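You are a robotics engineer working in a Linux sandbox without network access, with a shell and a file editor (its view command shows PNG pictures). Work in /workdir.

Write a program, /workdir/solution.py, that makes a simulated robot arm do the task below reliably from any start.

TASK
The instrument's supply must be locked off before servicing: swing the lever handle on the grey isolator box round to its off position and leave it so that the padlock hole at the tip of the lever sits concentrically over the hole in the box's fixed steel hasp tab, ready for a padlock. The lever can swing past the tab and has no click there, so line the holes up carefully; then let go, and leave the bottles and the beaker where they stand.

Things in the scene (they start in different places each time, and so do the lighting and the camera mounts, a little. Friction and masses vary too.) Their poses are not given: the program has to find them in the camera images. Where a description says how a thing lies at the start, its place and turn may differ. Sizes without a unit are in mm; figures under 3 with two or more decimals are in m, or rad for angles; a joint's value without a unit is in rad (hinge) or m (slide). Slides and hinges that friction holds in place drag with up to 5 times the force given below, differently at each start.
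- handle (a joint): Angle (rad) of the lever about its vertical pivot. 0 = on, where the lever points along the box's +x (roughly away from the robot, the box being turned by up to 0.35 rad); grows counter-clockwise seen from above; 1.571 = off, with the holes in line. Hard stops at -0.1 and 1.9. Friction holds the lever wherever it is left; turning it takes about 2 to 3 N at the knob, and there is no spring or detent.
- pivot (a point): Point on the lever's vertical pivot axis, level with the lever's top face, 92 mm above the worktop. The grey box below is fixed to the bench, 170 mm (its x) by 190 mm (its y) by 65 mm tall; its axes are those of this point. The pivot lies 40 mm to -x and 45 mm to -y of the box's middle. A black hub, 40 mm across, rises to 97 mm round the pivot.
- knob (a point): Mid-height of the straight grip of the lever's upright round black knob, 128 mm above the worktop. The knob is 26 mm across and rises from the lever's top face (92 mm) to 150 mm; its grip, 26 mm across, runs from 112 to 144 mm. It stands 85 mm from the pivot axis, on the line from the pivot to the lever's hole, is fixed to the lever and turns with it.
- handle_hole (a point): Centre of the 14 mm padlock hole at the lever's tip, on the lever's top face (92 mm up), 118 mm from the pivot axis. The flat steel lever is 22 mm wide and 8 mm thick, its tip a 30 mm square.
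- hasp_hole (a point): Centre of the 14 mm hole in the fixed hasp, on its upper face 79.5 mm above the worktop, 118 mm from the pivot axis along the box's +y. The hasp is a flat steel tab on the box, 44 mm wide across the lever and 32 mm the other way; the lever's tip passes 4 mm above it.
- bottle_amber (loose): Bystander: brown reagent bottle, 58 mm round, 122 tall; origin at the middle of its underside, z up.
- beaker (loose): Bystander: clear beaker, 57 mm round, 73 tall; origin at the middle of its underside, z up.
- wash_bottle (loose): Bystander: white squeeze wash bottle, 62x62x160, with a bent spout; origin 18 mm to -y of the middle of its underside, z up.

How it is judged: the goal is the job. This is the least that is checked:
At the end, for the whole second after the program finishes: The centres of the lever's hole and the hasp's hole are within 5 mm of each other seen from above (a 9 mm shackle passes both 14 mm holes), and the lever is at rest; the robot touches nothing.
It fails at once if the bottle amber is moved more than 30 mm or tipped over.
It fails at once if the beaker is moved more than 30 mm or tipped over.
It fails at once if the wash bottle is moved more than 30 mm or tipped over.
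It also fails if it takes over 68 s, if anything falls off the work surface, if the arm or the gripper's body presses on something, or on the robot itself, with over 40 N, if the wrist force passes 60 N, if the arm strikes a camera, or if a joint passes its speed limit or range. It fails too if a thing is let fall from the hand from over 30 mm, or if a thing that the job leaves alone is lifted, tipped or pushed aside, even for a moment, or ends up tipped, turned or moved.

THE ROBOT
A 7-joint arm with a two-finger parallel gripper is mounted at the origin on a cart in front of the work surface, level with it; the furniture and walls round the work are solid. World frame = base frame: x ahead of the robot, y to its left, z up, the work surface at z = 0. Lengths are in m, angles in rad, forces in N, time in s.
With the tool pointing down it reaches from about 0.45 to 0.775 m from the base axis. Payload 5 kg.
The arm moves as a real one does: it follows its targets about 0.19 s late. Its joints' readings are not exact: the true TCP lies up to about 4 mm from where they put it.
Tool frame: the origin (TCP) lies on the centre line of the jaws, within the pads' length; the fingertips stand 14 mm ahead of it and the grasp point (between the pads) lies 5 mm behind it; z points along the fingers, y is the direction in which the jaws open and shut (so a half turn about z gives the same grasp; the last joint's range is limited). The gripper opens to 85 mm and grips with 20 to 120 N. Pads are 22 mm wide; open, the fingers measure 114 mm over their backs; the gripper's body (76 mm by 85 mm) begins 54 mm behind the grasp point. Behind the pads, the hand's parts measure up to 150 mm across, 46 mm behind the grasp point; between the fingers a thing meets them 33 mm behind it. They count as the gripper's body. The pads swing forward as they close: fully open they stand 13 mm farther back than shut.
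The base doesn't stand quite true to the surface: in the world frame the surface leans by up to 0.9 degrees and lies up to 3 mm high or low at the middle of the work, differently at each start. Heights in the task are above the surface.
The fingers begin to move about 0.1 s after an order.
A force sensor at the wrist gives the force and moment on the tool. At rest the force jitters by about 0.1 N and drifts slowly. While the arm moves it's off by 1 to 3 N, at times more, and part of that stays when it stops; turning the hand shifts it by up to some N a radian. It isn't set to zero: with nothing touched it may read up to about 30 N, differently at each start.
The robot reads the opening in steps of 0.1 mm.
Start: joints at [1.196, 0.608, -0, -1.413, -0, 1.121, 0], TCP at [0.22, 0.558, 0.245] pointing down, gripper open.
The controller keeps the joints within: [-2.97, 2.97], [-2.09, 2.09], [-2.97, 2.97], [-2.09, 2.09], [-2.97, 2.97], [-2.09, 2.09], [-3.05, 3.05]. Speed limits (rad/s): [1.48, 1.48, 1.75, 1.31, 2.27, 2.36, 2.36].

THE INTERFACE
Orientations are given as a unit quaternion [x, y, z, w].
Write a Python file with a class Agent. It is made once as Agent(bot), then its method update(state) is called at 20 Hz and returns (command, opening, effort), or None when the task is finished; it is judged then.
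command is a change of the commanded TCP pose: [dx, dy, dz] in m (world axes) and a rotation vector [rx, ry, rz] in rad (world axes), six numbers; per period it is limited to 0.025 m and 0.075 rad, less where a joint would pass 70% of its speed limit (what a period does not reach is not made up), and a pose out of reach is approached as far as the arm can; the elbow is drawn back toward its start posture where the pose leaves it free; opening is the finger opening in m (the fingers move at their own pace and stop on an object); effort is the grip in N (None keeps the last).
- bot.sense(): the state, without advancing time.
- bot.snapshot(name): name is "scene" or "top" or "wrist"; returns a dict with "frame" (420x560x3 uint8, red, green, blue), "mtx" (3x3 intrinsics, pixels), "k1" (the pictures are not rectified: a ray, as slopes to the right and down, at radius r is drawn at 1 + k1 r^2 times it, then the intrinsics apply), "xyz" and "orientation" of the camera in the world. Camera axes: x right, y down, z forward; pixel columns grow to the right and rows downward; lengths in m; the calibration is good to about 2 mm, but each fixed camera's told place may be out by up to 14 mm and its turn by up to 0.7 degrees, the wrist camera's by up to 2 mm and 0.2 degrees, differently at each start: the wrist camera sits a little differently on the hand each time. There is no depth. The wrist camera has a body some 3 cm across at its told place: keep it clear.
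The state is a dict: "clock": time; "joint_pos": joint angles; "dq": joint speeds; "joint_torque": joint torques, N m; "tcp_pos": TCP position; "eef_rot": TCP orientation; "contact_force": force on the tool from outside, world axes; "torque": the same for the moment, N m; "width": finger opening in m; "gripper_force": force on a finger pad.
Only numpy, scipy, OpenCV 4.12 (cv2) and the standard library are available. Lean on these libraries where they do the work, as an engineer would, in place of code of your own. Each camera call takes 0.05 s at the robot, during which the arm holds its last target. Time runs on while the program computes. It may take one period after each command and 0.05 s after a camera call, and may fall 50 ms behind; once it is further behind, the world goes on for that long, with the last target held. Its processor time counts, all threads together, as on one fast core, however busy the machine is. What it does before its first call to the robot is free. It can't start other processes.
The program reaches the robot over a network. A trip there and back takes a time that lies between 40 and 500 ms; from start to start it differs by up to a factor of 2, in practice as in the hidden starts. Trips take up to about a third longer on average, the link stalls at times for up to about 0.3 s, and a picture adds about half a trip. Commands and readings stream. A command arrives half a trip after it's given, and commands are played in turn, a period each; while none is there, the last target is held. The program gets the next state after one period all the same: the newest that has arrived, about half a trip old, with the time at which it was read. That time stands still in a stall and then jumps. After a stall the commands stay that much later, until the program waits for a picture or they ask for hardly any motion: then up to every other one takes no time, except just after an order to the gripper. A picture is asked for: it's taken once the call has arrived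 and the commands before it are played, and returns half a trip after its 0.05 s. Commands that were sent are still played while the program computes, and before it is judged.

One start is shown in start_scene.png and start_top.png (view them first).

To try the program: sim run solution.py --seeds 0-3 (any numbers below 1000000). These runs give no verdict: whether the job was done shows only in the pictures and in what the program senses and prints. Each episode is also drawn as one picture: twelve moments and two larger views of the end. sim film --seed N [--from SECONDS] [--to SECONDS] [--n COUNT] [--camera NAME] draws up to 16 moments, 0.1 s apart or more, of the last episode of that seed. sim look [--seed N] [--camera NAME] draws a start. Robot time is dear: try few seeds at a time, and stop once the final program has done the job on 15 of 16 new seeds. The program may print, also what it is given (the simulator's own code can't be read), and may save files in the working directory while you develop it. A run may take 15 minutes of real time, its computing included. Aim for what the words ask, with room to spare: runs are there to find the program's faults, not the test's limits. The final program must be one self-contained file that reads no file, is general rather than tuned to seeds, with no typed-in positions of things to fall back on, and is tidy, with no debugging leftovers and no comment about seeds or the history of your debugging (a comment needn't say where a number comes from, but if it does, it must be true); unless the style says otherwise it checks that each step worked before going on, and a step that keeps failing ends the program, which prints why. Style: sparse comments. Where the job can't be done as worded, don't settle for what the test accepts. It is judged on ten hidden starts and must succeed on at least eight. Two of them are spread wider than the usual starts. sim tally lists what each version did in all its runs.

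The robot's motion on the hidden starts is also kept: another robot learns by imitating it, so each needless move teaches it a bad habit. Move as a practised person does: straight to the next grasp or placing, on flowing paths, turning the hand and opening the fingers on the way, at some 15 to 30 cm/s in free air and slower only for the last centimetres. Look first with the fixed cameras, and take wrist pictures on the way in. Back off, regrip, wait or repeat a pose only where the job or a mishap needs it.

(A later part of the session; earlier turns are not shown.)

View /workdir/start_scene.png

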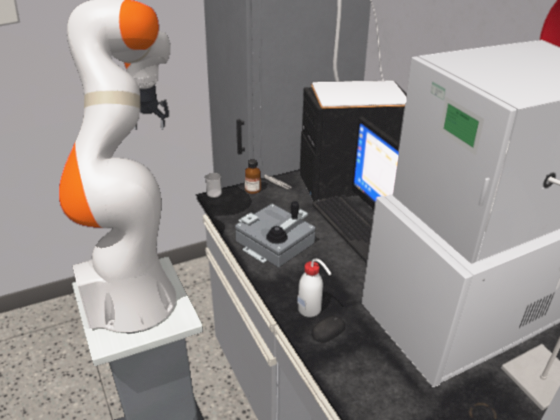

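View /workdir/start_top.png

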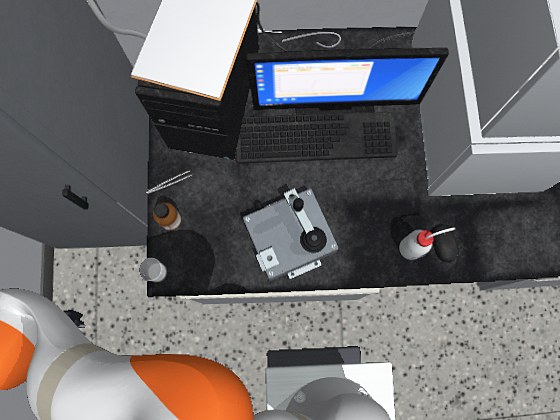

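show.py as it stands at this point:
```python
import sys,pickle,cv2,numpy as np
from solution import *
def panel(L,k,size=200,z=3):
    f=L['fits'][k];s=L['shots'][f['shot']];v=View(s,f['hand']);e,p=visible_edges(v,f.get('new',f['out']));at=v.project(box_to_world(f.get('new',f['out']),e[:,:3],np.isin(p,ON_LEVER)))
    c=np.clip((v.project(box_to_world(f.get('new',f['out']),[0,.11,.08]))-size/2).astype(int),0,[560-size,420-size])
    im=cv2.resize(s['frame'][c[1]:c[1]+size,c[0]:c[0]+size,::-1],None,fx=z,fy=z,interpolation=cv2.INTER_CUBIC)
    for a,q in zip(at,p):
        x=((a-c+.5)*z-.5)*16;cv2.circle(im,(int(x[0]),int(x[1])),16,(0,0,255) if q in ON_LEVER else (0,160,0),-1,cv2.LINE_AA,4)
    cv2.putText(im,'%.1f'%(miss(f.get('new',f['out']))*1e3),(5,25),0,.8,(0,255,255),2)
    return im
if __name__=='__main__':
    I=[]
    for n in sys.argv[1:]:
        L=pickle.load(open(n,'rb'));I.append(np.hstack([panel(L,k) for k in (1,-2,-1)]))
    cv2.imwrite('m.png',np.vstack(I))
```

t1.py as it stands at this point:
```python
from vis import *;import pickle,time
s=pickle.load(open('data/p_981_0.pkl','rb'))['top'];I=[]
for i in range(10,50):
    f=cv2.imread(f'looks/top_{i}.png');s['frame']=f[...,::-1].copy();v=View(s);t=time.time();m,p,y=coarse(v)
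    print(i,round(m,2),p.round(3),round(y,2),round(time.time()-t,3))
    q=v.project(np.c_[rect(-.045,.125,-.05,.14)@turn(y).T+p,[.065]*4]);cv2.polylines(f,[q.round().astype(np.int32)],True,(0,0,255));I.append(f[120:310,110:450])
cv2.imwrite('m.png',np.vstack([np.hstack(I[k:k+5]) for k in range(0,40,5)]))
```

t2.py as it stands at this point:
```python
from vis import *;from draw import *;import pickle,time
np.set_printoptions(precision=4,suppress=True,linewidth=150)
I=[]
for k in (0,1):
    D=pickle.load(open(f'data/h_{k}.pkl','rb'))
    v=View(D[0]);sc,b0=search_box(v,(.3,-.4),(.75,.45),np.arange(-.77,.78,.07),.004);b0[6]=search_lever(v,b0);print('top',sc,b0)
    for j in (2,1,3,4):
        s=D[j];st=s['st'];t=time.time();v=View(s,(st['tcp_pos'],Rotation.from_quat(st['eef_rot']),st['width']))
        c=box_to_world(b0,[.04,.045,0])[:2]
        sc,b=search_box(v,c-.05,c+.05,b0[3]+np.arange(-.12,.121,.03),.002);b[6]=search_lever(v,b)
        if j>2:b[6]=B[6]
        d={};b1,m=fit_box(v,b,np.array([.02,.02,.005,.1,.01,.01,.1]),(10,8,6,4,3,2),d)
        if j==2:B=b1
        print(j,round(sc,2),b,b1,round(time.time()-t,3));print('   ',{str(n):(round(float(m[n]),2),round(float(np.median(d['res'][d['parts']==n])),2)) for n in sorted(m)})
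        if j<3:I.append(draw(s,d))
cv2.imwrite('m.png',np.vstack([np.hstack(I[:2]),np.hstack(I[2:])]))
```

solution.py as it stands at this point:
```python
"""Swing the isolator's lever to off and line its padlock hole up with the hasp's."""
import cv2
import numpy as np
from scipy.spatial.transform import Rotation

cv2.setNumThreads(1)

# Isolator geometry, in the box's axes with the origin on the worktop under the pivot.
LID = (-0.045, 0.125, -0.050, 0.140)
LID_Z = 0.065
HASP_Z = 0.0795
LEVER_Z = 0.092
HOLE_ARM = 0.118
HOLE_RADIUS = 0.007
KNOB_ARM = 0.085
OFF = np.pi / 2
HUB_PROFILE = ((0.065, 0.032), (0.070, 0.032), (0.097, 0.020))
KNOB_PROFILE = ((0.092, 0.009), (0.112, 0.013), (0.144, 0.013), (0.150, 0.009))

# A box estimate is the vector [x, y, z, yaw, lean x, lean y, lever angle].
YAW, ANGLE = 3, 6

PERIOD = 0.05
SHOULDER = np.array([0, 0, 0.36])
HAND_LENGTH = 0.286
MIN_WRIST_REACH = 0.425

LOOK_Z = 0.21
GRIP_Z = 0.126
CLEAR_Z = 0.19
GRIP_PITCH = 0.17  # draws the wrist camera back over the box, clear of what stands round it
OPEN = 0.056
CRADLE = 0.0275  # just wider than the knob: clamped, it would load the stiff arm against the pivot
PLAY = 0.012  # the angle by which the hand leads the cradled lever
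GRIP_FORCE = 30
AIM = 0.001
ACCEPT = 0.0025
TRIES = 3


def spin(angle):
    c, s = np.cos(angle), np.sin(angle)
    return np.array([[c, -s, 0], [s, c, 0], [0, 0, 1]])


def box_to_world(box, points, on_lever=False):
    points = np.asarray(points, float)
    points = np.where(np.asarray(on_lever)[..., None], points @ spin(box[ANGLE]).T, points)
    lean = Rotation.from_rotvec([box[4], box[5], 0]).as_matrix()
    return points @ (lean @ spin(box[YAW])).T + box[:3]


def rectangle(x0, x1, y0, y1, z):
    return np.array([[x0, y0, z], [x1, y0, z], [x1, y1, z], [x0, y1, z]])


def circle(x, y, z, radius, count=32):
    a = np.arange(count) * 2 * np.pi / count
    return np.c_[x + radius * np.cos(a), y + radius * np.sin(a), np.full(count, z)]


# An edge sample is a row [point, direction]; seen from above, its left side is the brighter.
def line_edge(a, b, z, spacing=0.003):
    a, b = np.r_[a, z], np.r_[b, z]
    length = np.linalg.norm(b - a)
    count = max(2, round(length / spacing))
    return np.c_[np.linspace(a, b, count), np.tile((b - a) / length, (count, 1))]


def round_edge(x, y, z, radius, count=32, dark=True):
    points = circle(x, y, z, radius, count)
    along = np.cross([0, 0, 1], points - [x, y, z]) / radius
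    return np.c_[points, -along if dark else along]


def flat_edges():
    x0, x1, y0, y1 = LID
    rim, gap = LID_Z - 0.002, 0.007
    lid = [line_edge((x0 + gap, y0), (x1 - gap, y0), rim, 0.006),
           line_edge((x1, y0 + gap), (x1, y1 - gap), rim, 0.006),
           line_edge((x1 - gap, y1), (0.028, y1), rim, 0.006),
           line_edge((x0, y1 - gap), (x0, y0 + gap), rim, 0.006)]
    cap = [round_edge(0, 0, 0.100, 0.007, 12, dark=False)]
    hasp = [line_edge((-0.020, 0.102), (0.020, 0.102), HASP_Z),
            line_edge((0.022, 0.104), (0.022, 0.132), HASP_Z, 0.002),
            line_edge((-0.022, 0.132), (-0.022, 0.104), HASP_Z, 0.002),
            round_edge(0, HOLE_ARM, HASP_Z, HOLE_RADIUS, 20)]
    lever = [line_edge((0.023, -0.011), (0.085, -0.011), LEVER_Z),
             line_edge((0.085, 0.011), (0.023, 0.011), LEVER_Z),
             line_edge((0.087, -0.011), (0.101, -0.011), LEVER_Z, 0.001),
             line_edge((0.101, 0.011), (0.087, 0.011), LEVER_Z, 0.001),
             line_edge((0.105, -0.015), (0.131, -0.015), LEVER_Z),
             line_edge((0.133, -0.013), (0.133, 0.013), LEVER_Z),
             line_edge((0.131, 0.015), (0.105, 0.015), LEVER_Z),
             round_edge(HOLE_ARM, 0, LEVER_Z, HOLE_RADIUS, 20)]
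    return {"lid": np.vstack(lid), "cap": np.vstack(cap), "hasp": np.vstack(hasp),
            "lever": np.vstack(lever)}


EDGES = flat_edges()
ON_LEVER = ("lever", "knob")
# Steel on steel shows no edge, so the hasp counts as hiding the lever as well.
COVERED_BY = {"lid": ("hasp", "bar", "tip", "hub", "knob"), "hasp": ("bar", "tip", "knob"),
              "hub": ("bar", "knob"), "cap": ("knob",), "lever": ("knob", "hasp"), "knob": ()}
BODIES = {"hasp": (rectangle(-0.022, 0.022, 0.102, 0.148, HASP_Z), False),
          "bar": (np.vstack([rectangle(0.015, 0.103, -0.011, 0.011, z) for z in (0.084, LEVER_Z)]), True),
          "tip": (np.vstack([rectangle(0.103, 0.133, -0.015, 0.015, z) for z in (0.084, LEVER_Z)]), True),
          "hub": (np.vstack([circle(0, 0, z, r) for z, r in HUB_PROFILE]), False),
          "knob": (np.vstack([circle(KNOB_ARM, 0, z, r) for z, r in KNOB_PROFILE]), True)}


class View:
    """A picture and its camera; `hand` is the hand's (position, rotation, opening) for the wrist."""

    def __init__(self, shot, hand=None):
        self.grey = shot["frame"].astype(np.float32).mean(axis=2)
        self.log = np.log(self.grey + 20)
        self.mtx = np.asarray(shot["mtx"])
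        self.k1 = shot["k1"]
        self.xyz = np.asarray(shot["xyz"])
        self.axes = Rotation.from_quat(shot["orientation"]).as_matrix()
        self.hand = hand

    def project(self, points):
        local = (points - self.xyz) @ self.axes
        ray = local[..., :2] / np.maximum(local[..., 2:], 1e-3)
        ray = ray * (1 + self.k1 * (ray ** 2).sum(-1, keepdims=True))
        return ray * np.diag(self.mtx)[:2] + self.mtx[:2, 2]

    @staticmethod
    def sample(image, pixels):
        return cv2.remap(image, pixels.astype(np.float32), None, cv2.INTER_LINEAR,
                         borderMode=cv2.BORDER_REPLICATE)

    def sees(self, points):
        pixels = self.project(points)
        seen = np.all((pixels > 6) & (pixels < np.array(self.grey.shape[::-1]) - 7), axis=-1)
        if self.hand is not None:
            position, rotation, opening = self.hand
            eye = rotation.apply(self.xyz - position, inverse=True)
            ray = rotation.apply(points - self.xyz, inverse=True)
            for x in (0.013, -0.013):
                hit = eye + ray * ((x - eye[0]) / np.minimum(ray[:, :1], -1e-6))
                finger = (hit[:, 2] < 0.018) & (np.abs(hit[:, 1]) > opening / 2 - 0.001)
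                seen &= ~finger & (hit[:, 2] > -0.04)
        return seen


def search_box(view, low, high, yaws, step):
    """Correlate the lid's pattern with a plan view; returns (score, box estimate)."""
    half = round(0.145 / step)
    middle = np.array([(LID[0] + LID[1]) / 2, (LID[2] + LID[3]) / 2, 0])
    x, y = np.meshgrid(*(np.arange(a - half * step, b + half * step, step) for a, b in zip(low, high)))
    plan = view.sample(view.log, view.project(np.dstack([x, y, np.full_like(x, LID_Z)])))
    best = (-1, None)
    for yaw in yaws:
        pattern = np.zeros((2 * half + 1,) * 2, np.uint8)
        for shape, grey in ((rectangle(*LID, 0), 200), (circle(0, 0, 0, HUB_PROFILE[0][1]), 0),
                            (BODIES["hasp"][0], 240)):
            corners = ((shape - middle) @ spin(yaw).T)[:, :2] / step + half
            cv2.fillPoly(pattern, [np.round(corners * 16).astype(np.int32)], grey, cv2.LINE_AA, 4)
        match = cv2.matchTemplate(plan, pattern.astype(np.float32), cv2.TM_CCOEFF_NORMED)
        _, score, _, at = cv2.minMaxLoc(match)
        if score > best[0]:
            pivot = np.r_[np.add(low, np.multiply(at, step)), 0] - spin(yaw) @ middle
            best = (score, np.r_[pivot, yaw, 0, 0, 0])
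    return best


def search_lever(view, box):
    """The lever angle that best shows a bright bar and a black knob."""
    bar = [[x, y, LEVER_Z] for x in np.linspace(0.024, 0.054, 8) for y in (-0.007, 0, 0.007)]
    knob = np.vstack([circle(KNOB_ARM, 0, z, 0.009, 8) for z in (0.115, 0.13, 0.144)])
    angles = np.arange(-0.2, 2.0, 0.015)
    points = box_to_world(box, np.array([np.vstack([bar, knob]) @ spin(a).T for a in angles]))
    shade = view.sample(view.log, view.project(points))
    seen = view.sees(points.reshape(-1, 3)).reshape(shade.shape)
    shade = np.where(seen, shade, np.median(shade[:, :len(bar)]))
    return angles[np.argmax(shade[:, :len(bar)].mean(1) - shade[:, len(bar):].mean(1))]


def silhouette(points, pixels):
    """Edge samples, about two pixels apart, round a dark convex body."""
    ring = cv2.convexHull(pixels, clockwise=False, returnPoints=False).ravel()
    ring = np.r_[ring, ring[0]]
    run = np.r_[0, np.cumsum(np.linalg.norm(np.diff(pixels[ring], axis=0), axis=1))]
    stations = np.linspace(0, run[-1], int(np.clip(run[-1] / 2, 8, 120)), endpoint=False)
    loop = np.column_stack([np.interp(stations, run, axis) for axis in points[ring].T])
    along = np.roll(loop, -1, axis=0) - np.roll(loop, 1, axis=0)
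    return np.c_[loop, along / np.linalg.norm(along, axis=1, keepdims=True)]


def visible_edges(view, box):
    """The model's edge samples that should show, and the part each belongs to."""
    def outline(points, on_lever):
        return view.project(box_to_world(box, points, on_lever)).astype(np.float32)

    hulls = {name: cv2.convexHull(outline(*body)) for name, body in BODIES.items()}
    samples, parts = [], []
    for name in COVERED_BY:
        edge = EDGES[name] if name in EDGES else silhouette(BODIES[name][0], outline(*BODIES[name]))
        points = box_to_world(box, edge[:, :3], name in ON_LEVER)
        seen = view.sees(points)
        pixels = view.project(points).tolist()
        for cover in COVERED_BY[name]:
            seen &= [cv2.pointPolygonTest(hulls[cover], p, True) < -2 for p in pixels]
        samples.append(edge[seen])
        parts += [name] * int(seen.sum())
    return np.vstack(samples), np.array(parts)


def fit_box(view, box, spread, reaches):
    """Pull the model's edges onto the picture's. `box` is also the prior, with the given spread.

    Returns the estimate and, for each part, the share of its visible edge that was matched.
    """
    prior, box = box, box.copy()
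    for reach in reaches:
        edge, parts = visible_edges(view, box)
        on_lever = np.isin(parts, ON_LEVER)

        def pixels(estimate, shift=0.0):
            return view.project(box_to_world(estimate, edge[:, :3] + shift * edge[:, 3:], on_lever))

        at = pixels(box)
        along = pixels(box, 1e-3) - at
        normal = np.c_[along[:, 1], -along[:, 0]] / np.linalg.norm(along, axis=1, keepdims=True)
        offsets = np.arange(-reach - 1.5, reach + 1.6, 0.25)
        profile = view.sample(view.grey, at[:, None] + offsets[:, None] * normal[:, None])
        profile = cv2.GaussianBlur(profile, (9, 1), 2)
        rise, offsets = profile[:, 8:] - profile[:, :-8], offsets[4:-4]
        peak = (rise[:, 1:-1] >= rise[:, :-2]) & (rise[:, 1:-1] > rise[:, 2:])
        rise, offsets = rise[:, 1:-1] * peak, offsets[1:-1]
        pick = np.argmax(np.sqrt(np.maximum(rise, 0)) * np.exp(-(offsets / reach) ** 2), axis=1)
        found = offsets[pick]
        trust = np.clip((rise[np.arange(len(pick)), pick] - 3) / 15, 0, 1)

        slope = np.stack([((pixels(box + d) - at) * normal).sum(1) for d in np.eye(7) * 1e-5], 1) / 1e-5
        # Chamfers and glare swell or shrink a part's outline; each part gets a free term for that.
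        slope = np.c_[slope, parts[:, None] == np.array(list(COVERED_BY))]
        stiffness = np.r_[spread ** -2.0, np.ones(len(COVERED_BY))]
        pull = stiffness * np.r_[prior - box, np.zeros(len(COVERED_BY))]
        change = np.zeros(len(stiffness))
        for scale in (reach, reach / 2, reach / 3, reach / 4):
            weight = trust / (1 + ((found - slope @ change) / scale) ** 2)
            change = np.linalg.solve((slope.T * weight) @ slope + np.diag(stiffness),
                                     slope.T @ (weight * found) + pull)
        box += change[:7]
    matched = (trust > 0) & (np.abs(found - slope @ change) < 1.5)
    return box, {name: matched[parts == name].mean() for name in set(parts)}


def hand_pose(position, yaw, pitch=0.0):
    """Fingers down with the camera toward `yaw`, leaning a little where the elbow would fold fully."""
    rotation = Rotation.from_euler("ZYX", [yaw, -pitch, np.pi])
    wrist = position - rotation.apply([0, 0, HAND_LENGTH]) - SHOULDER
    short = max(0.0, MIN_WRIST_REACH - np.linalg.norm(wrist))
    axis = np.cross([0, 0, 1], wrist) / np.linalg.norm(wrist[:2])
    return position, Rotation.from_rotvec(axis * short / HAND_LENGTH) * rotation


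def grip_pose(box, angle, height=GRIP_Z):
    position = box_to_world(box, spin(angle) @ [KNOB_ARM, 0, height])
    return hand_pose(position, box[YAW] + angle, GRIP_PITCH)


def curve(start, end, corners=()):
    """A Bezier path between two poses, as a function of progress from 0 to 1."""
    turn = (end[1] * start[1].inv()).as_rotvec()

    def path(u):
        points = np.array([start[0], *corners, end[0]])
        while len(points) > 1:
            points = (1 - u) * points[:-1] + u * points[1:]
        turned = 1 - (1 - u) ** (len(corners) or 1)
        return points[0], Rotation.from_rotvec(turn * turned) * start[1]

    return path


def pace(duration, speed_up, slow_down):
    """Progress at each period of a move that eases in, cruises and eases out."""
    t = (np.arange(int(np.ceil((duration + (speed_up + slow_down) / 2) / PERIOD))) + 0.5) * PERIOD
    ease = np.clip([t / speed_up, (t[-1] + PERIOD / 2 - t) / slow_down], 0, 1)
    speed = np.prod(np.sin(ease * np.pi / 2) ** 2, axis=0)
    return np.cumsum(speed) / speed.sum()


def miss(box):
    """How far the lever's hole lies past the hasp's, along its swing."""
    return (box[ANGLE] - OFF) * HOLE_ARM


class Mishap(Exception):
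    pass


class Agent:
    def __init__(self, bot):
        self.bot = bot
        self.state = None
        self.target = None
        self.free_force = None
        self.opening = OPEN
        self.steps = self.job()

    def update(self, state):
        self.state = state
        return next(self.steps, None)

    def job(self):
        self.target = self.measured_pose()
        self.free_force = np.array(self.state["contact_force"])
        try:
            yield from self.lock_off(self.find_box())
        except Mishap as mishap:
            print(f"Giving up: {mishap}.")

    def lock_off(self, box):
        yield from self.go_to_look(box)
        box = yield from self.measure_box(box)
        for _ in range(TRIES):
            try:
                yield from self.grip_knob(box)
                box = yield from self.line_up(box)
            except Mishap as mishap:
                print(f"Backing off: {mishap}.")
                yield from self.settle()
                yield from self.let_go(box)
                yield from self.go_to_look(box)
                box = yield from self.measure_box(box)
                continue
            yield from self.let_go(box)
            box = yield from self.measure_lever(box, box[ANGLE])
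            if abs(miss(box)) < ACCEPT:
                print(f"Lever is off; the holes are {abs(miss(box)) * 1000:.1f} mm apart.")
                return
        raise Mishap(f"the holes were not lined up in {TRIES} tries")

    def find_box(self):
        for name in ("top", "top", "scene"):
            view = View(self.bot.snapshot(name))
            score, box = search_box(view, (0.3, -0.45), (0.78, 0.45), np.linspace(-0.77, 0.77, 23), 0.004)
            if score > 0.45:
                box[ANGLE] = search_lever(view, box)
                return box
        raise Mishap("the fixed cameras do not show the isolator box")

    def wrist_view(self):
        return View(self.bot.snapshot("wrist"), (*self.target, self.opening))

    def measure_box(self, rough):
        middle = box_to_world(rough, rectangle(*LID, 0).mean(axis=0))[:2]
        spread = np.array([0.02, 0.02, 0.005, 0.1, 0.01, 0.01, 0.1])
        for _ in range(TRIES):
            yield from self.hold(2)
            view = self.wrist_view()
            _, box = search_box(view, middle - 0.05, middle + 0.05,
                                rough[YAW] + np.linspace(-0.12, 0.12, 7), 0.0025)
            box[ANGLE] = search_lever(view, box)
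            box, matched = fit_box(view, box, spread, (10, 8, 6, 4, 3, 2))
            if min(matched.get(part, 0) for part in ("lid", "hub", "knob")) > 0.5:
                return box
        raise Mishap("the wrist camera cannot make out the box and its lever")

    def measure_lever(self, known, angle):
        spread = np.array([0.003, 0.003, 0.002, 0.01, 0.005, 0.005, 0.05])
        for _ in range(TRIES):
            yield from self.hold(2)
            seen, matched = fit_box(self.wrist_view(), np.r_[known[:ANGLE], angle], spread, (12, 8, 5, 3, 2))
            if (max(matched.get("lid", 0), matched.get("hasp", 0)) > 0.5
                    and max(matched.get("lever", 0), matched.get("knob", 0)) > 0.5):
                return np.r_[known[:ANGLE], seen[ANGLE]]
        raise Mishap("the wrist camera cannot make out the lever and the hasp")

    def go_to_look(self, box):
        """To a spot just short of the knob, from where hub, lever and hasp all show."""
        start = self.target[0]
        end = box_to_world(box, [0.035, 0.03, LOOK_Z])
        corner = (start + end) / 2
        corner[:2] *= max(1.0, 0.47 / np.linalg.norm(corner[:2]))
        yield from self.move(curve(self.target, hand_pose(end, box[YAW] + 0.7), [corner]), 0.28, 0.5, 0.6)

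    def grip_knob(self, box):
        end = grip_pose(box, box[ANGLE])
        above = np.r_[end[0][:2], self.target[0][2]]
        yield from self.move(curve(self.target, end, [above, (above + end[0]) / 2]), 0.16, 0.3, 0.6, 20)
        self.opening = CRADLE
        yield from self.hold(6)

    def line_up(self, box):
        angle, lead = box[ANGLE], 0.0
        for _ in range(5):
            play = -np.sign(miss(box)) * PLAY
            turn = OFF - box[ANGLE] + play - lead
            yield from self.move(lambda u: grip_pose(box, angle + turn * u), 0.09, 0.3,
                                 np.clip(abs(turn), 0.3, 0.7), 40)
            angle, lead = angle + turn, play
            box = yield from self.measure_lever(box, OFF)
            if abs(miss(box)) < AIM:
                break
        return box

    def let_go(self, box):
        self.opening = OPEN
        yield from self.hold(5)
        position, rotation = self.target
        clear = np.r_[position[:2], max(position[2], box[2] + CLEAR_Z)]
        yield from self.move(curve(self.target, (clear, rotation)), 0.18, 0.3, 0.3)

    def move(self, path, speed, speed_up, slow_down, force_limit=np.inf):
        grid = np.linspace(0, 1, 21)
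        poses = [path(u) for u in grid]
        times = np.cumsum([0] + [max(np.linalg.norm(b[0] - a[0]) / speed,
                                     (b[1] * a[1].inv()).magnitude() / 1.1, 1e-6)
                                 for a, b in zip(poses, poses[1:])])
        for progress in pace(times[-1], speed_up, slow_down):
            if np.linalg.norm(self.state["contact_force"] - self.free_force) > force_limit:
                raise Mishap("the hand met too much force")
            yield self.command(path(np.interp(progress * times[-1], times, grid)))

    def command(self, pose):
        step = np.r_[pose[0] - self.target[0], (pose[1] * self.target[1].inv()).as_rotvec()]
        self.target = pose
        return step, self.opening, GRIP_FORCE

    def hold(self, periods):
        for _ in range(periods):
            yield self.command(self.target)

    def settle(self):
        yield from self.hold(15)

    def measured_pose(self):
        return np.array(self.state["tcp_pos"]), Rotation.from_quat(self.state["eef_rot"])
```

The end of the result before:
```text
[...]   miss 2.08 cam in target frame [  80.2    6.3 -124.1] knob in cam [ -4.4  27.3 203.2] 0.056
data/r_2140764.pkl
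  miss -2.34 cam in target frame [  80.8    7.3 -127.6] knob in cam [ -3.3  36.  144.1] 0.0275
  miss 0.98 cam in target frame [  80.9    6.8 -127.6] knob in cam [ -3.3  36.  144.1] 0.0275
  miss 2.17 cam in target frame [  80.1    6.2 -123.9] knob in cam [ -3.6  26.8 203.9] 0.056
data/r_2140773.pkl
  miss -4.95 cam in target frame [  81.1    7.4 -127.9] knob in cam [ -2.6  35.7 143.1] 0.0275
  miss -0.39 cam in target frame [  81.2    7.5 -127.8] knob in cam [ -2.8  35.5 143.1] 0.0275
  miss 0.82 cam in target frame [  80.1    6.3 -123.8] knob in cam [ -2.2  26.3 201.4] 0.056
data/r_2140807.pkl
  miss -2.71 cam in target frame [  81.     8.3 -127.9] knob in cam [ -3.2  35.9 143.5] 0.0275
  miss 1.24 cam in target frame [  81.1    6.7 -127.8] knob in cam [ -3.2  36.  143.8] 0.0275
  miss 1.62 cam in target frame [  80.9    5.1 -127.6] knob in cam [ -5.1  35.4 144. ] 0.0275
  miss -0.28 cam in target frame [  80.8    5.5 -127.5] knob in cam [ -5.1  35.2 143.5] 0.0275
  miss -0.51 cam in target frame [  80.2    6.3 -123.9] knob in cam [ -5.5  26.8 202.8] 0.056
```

```bash
cd /workdir; python3 - <<'E'
s=open('solution.py').read()
def rep(a,b):
    global s
    assert s.count(a)==1,a
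    s=s.replace(a,b)
rep("                yield from self.settle()\n","")
rep('''    def settle(self):
        yield from self.hold(15)

    def measured_pose(self):
        return np.array(self.state["tcp_pos"]), Rotation.from_quat(self.state["eef_rot"])
''','')
s=s.rstrip()+'\n'
rep('self.target = self.measured_pose()','self.target = np.array(self.state["tcp_pos"]), Rotation.from_quat(self.state["eef_rot"])')
rep("                box[ANGLE] = search_lever(view, box)\n                return box","                return box")
rep("AIM = 0.001\nACCEPT = 0.0025","AIM = 0.0012\nACCEPT = 0.003")
rep("np.clip(abs(turn), 0.3, 0.7), 40)\n            angle, lead = angle + turn, play\n","np.clip(abs(turn), 0.2, 0.6), 35)\n            angle, lead = angle + turn, play\n            yield from self.hold(4)  # the arm lags: let the lever come to rest\n")
rep('''            if (max(matched.get("lid", 0), matched.get("hasp", 0)) > 0.5
                    and max(matched.get("lever", 0), matched.get("knob", 0)) > 0.5):''','''            if min(matched["knob"], max(matched["lid"], matched["hasp"])) > 0.6:''')
rep('min(matched.get(part, 0) for part in ("lid", "hub", "knob")) > 0.5','min(matched["lid"], matched["hub"], matched["knob"]) > 0.6')
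rep('{name: matched[parts == name].mean() for name in set(parts)}','{name: matched[parts == name].sum() / max(10, (parts == name).sum()) for name in COVERED_BY}')
open('solution.py','w').write(s)
E
cat > t3.py <<'E'
from solution import *;import pickle,glob
np.set_printoptions(precision=3,suppress=True)
A=((0.3,-0.45),(0.78,0.45),np.linspace(-.77,.77,23),.004)
for n in glob.glob('data/p_*'):
    d=pickle.load(open(n,'rb'))
    for c in('top','scene'):print(c,search_box(View(d[c]),*A))
s=d['top'];o=[]
for i in range(10,50):
    f=cv2.imread(f'looks/top_{i}.png');s['frame']=f[...,::-1].copy();v=View(s);m,b=search_box(v,*A)
    cv2.fillPoly(s['frame'],[v.project(box_to_world(b,rectangle(-.07,.15,-.07,.16,.065))).astype(np.int32)],(55,55,55));o.append((m,search_box(View(s),*A)[0]))
print('true min',np.min(o,0)[0],'false max',np.max(o,0)[1])
for k in(0,1):
    D=pickle.load(open(f'data/h_{k}.pkl','rb'));B=[[.444,.0178,-.0047,-.314,-.005,-.011,OFF],[.4222,.069,.001,-.1145,-.008,-.009,OFF]][k]
    for j in(3,4):
        st=D[j]['st'];b,m=fit_box(View(D[j],(st['tcp_pos'],Rotation.from_quat(st['eef_rot']),st['width'])),np.array(B),np.array([0.003, 0.003, 0.002, 0.01, 0.005, 0.005, 0.05]),(12,8,5,3,2));print('no lever there',m['knob'])
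E
python3 t3.py; cat solution.py wrap.txt > dev.py; sim run dev.py --seeds 12,14,15,25,42,43 | cut -c1-200
```

```text
top (0.7157458662986755, array([ 0.451, -0.006,  0.   ,  0.07 ,  0.   ,  0.   ,  0.   ]))
scene (0.6622288823127747, array([0.428, 0.017, 0.   , 0.   , 0.   , 0.   , 0.   ]))
top (0.7201512455940247, array([0.434, 0.208, 0.   , 0.28 , 0.   , 0.   , 0.   ]))
scene (0.5613053441047668, array([0.45 , 0.204, 0.   , 0.28 , 0.   , 0.   , 0.   ]))
true min 0.6355612277984619 false max 0.5045871734619141
no lever there 0.0
no lever there 0.0
no lever there 0.03488372093023256
no lever there 0.171875
seed 12: ran (12.67 s)
  peaks (forces smoothed over 0.04 s; joint_speed as a share of its limit): {'wrist_N': 4.28, 'joint_speed': 0.39}
  printed:
    fit [0.4225, 0.0692, 0.0017, -0.1159, -0.0067, -0.0114, 0.156] miss -166.95 {'cap': 1.0, 'hasp': 0.8, 'hub': 0.83, 'knob': 0.84, 'lever': 0.84, 'lid': 0.88}
    fit [0.4224, 0.0701, 0.0018, -0.1178, -0.0063, -0.0125, 1.5515] miss -2.28 {'cap': 0.0, 'hasp': 1.0, 'hub': 0.0, 'knob': 0.91, 'lever': 1.0, 'lid': 1.0}
    fit [0.4224, 0.0702, 0.0018, -0.118, -0.0065, -0.0126, 1.5715] miss 0.08 {'cap': 0.0, 'hasp': 1.0, 'hub': 0.0, 'knob': 0.89, 'lever': 1.0, 'lid': 0.93}
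    fit [0.4227, 0.07, 0.0025, -0.1162, -0.0093, -0.0134, 1.5769] miss 0.72 {'cap': 0.0, 'hasp': 1.0, 'hub': 1.0, 'knob': 0.97, 'lever': 1.0, 'lid': 0.74}
    Lever is off; the holes are 0.7 mm apart.
    /workdir/data/r_2142474.pkl q4min -2.010
seed 14: ran (12.13 s)
  peaks (forces smoothed over 0.04 s; joint_speed as a share of its limit): {'wrist_N': 5.14, 'joint_speed': 0.38}
  printed:
    fit [0.4924, -0.0148, 0.0007, 0.5661, -0.0047, -0.0086, 0.3332] miss -146.04 {'cap': 1.0, 'hasp': 0.98, 'hub': 0.91, 'knob': 0.99, 'lever': 0.88, 'lid': 0.94}
    fit [0.4922, -0.0134, 0.0003, 0.5624, -0.0048, -0.0086, 1.5566] miss -1.68 {'cap': 0.0, 'hasp': 1.0, 'hub': 0.0, 'knob': 0.85, 'lever': 0.94, 'lid': 1.0}
    fit [0.492, -0.0133, 0.0005, 0.5619, -0.0047, -0.0088, 1.5721] miss 0.16 {'cap': 0.0, 'hasp': 1.0, 'hub': 0.0, 'knob': 0.87, 'lever': 1.0, 'lid': 0.93}
    fit [0.4927, -0.0134, 0.001, 0.566, -0.008, -0.0102, 1.5786] miss 0.92 {'cap': 0.0, 'hasp': 1.0, 'hub': 1.0, 'knob': 1.0, 'lever': 0.93, 'lid': 0.77}
    Lever is off; the holes are 0.9 mm apart.
    /workdir/data/r_2142462.pkl q4min -1.911
seed 15: ran (10.51 s)
  peaks (forces smoothed over 0.04 s; joint_speed as a share of its limit): {'wrist_N': 7.87, 'joint_speed': 0.37}
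  printed:
    fit [0.4523, 0.2182, 0.0007, -0.1478, 0.0104, -0.0026, 0.2892] miss -151.23 {'cap': 1.0, 'hasp': 0.98, 'hub': 0.84, 'knob': 0.86, 'lever': 0.88, 'lid': 0.92}
    fit [0.4514, 0.2186, 0.0005, -0.1545, 0.01, -0.0052, 1.5675] miss -0.39 {'cap': 0.0, 'hasp': 1.0, 'hub': 0.0, 'knob': 0.78, 'lever': 0.96, 'lid': 1.0}
    fit [0.4522, 0.218, 0.0015, -0.1479, 0.0082, -0.0054, 1.5702] miss -0.07 {'cap': 0.0, 'hasp': 1.0, 'hub': 1.0, 'knob': 0.95, 'lever': 1.0, 'lid': 0.74}
    Lever is off; the holes are 0.1 mm apart.
    /workdir/data/r_2142467.pkl q4min -1.754
seed 25: ran (12.46 s)
  peaks (forces smoothed over 0.04 s; joint_speed as a share of its limit): {'wrist_N': 3.98, 'joint_speed': 0.38}
  printed:
    fit [0.426, -0.0799, 0.0026, -0.4351, -0.0038, 0.0059, -0.0482] miss -191.04 {'cap': 1.0, 'hasp': 1.0, 'hub': 1.0, 'knob': 0.89, 'lever': 0.9, 'lid': 0.97}
    fit [0.4266, -0.0803, 0.0017, -0.4366, -0.0032, 0.0055, 1.5763] miss 0.65 {'cap': 0.0, 'hasp': 1.0, 'hub': 0.0, 'knob': 0.79, 'lever': 1.0, 'lid': 0.93}
    fit [0.4268, -0.0804, 0.0025, -0.4349, -0.005, 0.0058, 1.5826] miss 1.39 {'cap': 0.0, 'hasp': 1.0, 'hub': 1.0, 'knob': 1.0, 'lever': 1.0, 'lid': 0.81}
    Lever is off; the holes are 1.4 mm apart.
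    /workdir/data/r_2142479.pkl q4min -1.990
seed 42: ran (12.37 s)
  peaks (forces smoothed over 0.04 s; joint_speed as a share of its limit): {'wrist_N': 9.84, 'joint_speed': 0.39}
  printed:
    fit [0.4239, 0.0283, 0.0022, -0.2118, 0.0063, -0.0044, 0.0044] miss -184.83 {'cap': 1.0, 'hasp': 0.95, 'hub': 1.0, 'knob': 0.91, 'lever': 0.98, 'lid': 0.84}
    fit [0.424, 0.0288, 0.0022, -0.2157, 0.0061, -0.0045, 1.5595] miss -1.33 {'cap': 0.0, 'hasp': 0.97, 'hub': 0.0, 'knob': 0.85, 'lever': 0.74, 'lid': 1.0}
    fit [0.4238, 0.0291, 0.0023, -0.2168, 0.0064, -0.004, 1.5714] miss 0.08 {'cap': 0.0, 'hasp': 0.97, 'hub': 0.0, 'knob': 0.87, 'lever': 0.78, 'lid': 0.93}
    fit [0.4245, 0.029, 0.0028, -0.214, 0.007, -0.0053, 1.5741] miss 0.39 {'cap': 0.0, 'hasp': 0.97, 'hub': 1.0, 'knob': 0.92, 'lever': 0.9, 'lid': 0.85}
    Lever is off; the holes are 0.4 mm apart.
    /workdir/data/r_2142614.pkl q4min -2.016
seed 43: ran (12.44 s)
  peaks (forces smoothed over 0.04 s; joint_speed as a share of its limit): {'wrist_N': 8.12, 'joint_speed': 0.36}
  printed:
    fit [0.5125, -0.1723, 0.0047, 0.0134, -0.0087, -0.0094, 0.3021] miss -149.71 {'cap': 1.0, 'hasp': 0.98, 'hub': 0.85, 'knob': 0.92, 'lever': 0.82, 'lid': 0.95}
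    fit [0.5112, -0.1704, 0.0048, 0.0126, -0.0077, -0.0097, 1.5328] miss -4.48 {'cap': 0.0, 'hasp': 0.97, 'hub': 0.0, 'knob': 0.91, 'lever': 0.76, 'lid': 1.0}
    fit [0.5109, -0.1704, 0.0046, 0.0106, -0.0077, -0.0094, 1.5718] miss 0.12 {'cap': 0.0, 'hasp': 1.0, 'hub': 0.0, 'knob': 0.89, 'lever': 0.94, 'lid': 0.93}
    fit [0.5115, -0.1707, 0.0048, 0.0132, -0.0097, -0.0096, 1.5787] miss 0.93 {'cap': 0.0, 'hasp': 1.0, 'hub': 1.0, 'knob': 0.95, 'lever': 1.0, 'lid': 0.77}
    Lever is off; the holes are 0.9 mm apart.
    /workdir/data/r_2142636.pkl q4min -1.899
seed 12 drawn, picture: /workdir/pics/film_16_12.png
seed 14 drawn, picture: /workdir/pics/film_16_14.png
seed 15 drawn, picture: /workdir/pics/film_16_15.png
seed 25 drawn, picture: /workdir/pics/film_16_25.png
seed 42 drawn, picture: /workdir/pics/film_16_42.png
seed 43 drawn, picture: /workdir/pics/film_16_43.png
6 run
```

```bash
cd /workdir; python3 show.py data/r_2142479.pkl data/r_2142636.pkl data/r_2142614.pkl; cat solution.py | sed -n '1,60p'
```

View /workdir/m.png

View /workdir/pics/film_16_43.png

```text
"""Swing the isolator's lever to off and line its padlock hole up with the hasp's."""
import cv2
import numpy as np
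from scipy.spatial.transform import Rotation

cv2.setNumThreads(1)

# Isolator geometry, in the box's axes with the origin on the worktop under the pivot.
LID = (-0.045, 0.125, -0.050, 0.140)
LID_Z = 0.065
HASP_Z = 0.0795
LEVER_Z = 0.092
HOLE_ARM = 0.118
HOLE_RADIUS = 0.007
KNOB_ARM = 0.085
OFF = np.pi / 2
HUB_PROFILE = ((0.065, 0.032), (0.070, 0.032), (0.097, 0.020))
KNOB_PROFILE = ((0.092, 0.009), (0.112, 0.013), (0.144, 0.013), (0.150, 0.009))

# A box estimate is the vector [x, y, z, yaw, lean x, lean y, lever angle].
YAW, ANGLE = 3, 6

PERIOD = 0.05
SHOULDER = np.array([0, 0, 0.36])
HAND_LENGTH = 0.286
MIN_WRIST_REACH = 0.425

LOOK_Z = 0.21
GRIP_Z = 0.126
CLEAR_Z = 0.19
GRIP_PITCH = 0.17  # draws the wrist camera back over the box, clear of what stands round it
OPEN = 0.056
CRADLE = 0.0275  # just wider than the knob: clamped, it would load the stiff arm against the pivot
PLAY = 0.012  # the angle by which the hand leads the cradled lever
GRIP_FORCE = 30
AIM = 0.0012
ACCEPT = 0.003
TRIES = 3


def spin(angle):
    c, s = np.cos(angle), np.sin(angle)
    return np.array([[c, -s, 0], [s, c, 0], [0, 0, 1]])


def box_to_world(box, points, on_lever=False):
    points = np.asarray(points, float)
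    points = np.where(np.asarray(on_lever)[..., None], points @ spin(box[ANGLE]).T, points)
    lean = Rotation.from_rotvec([box[4], box[5], 0]).as_matrix()
    return points @ (lean @ spin(box[YAW])).T + box[:3]


def rectangle(x0, x1, y0, y1, z):
    return np.array([[x0, y0, z], [x1, y0, z], [x1, y1, z], [x0, y1, z]])


def circle(x, y, z, radius, count=32):
    a = np.arange(count) * 2 * np.pi / count
    return np.c_[x + radius * np.cos(a), y + radius * np.sin(a), np.full(count, z)]
```

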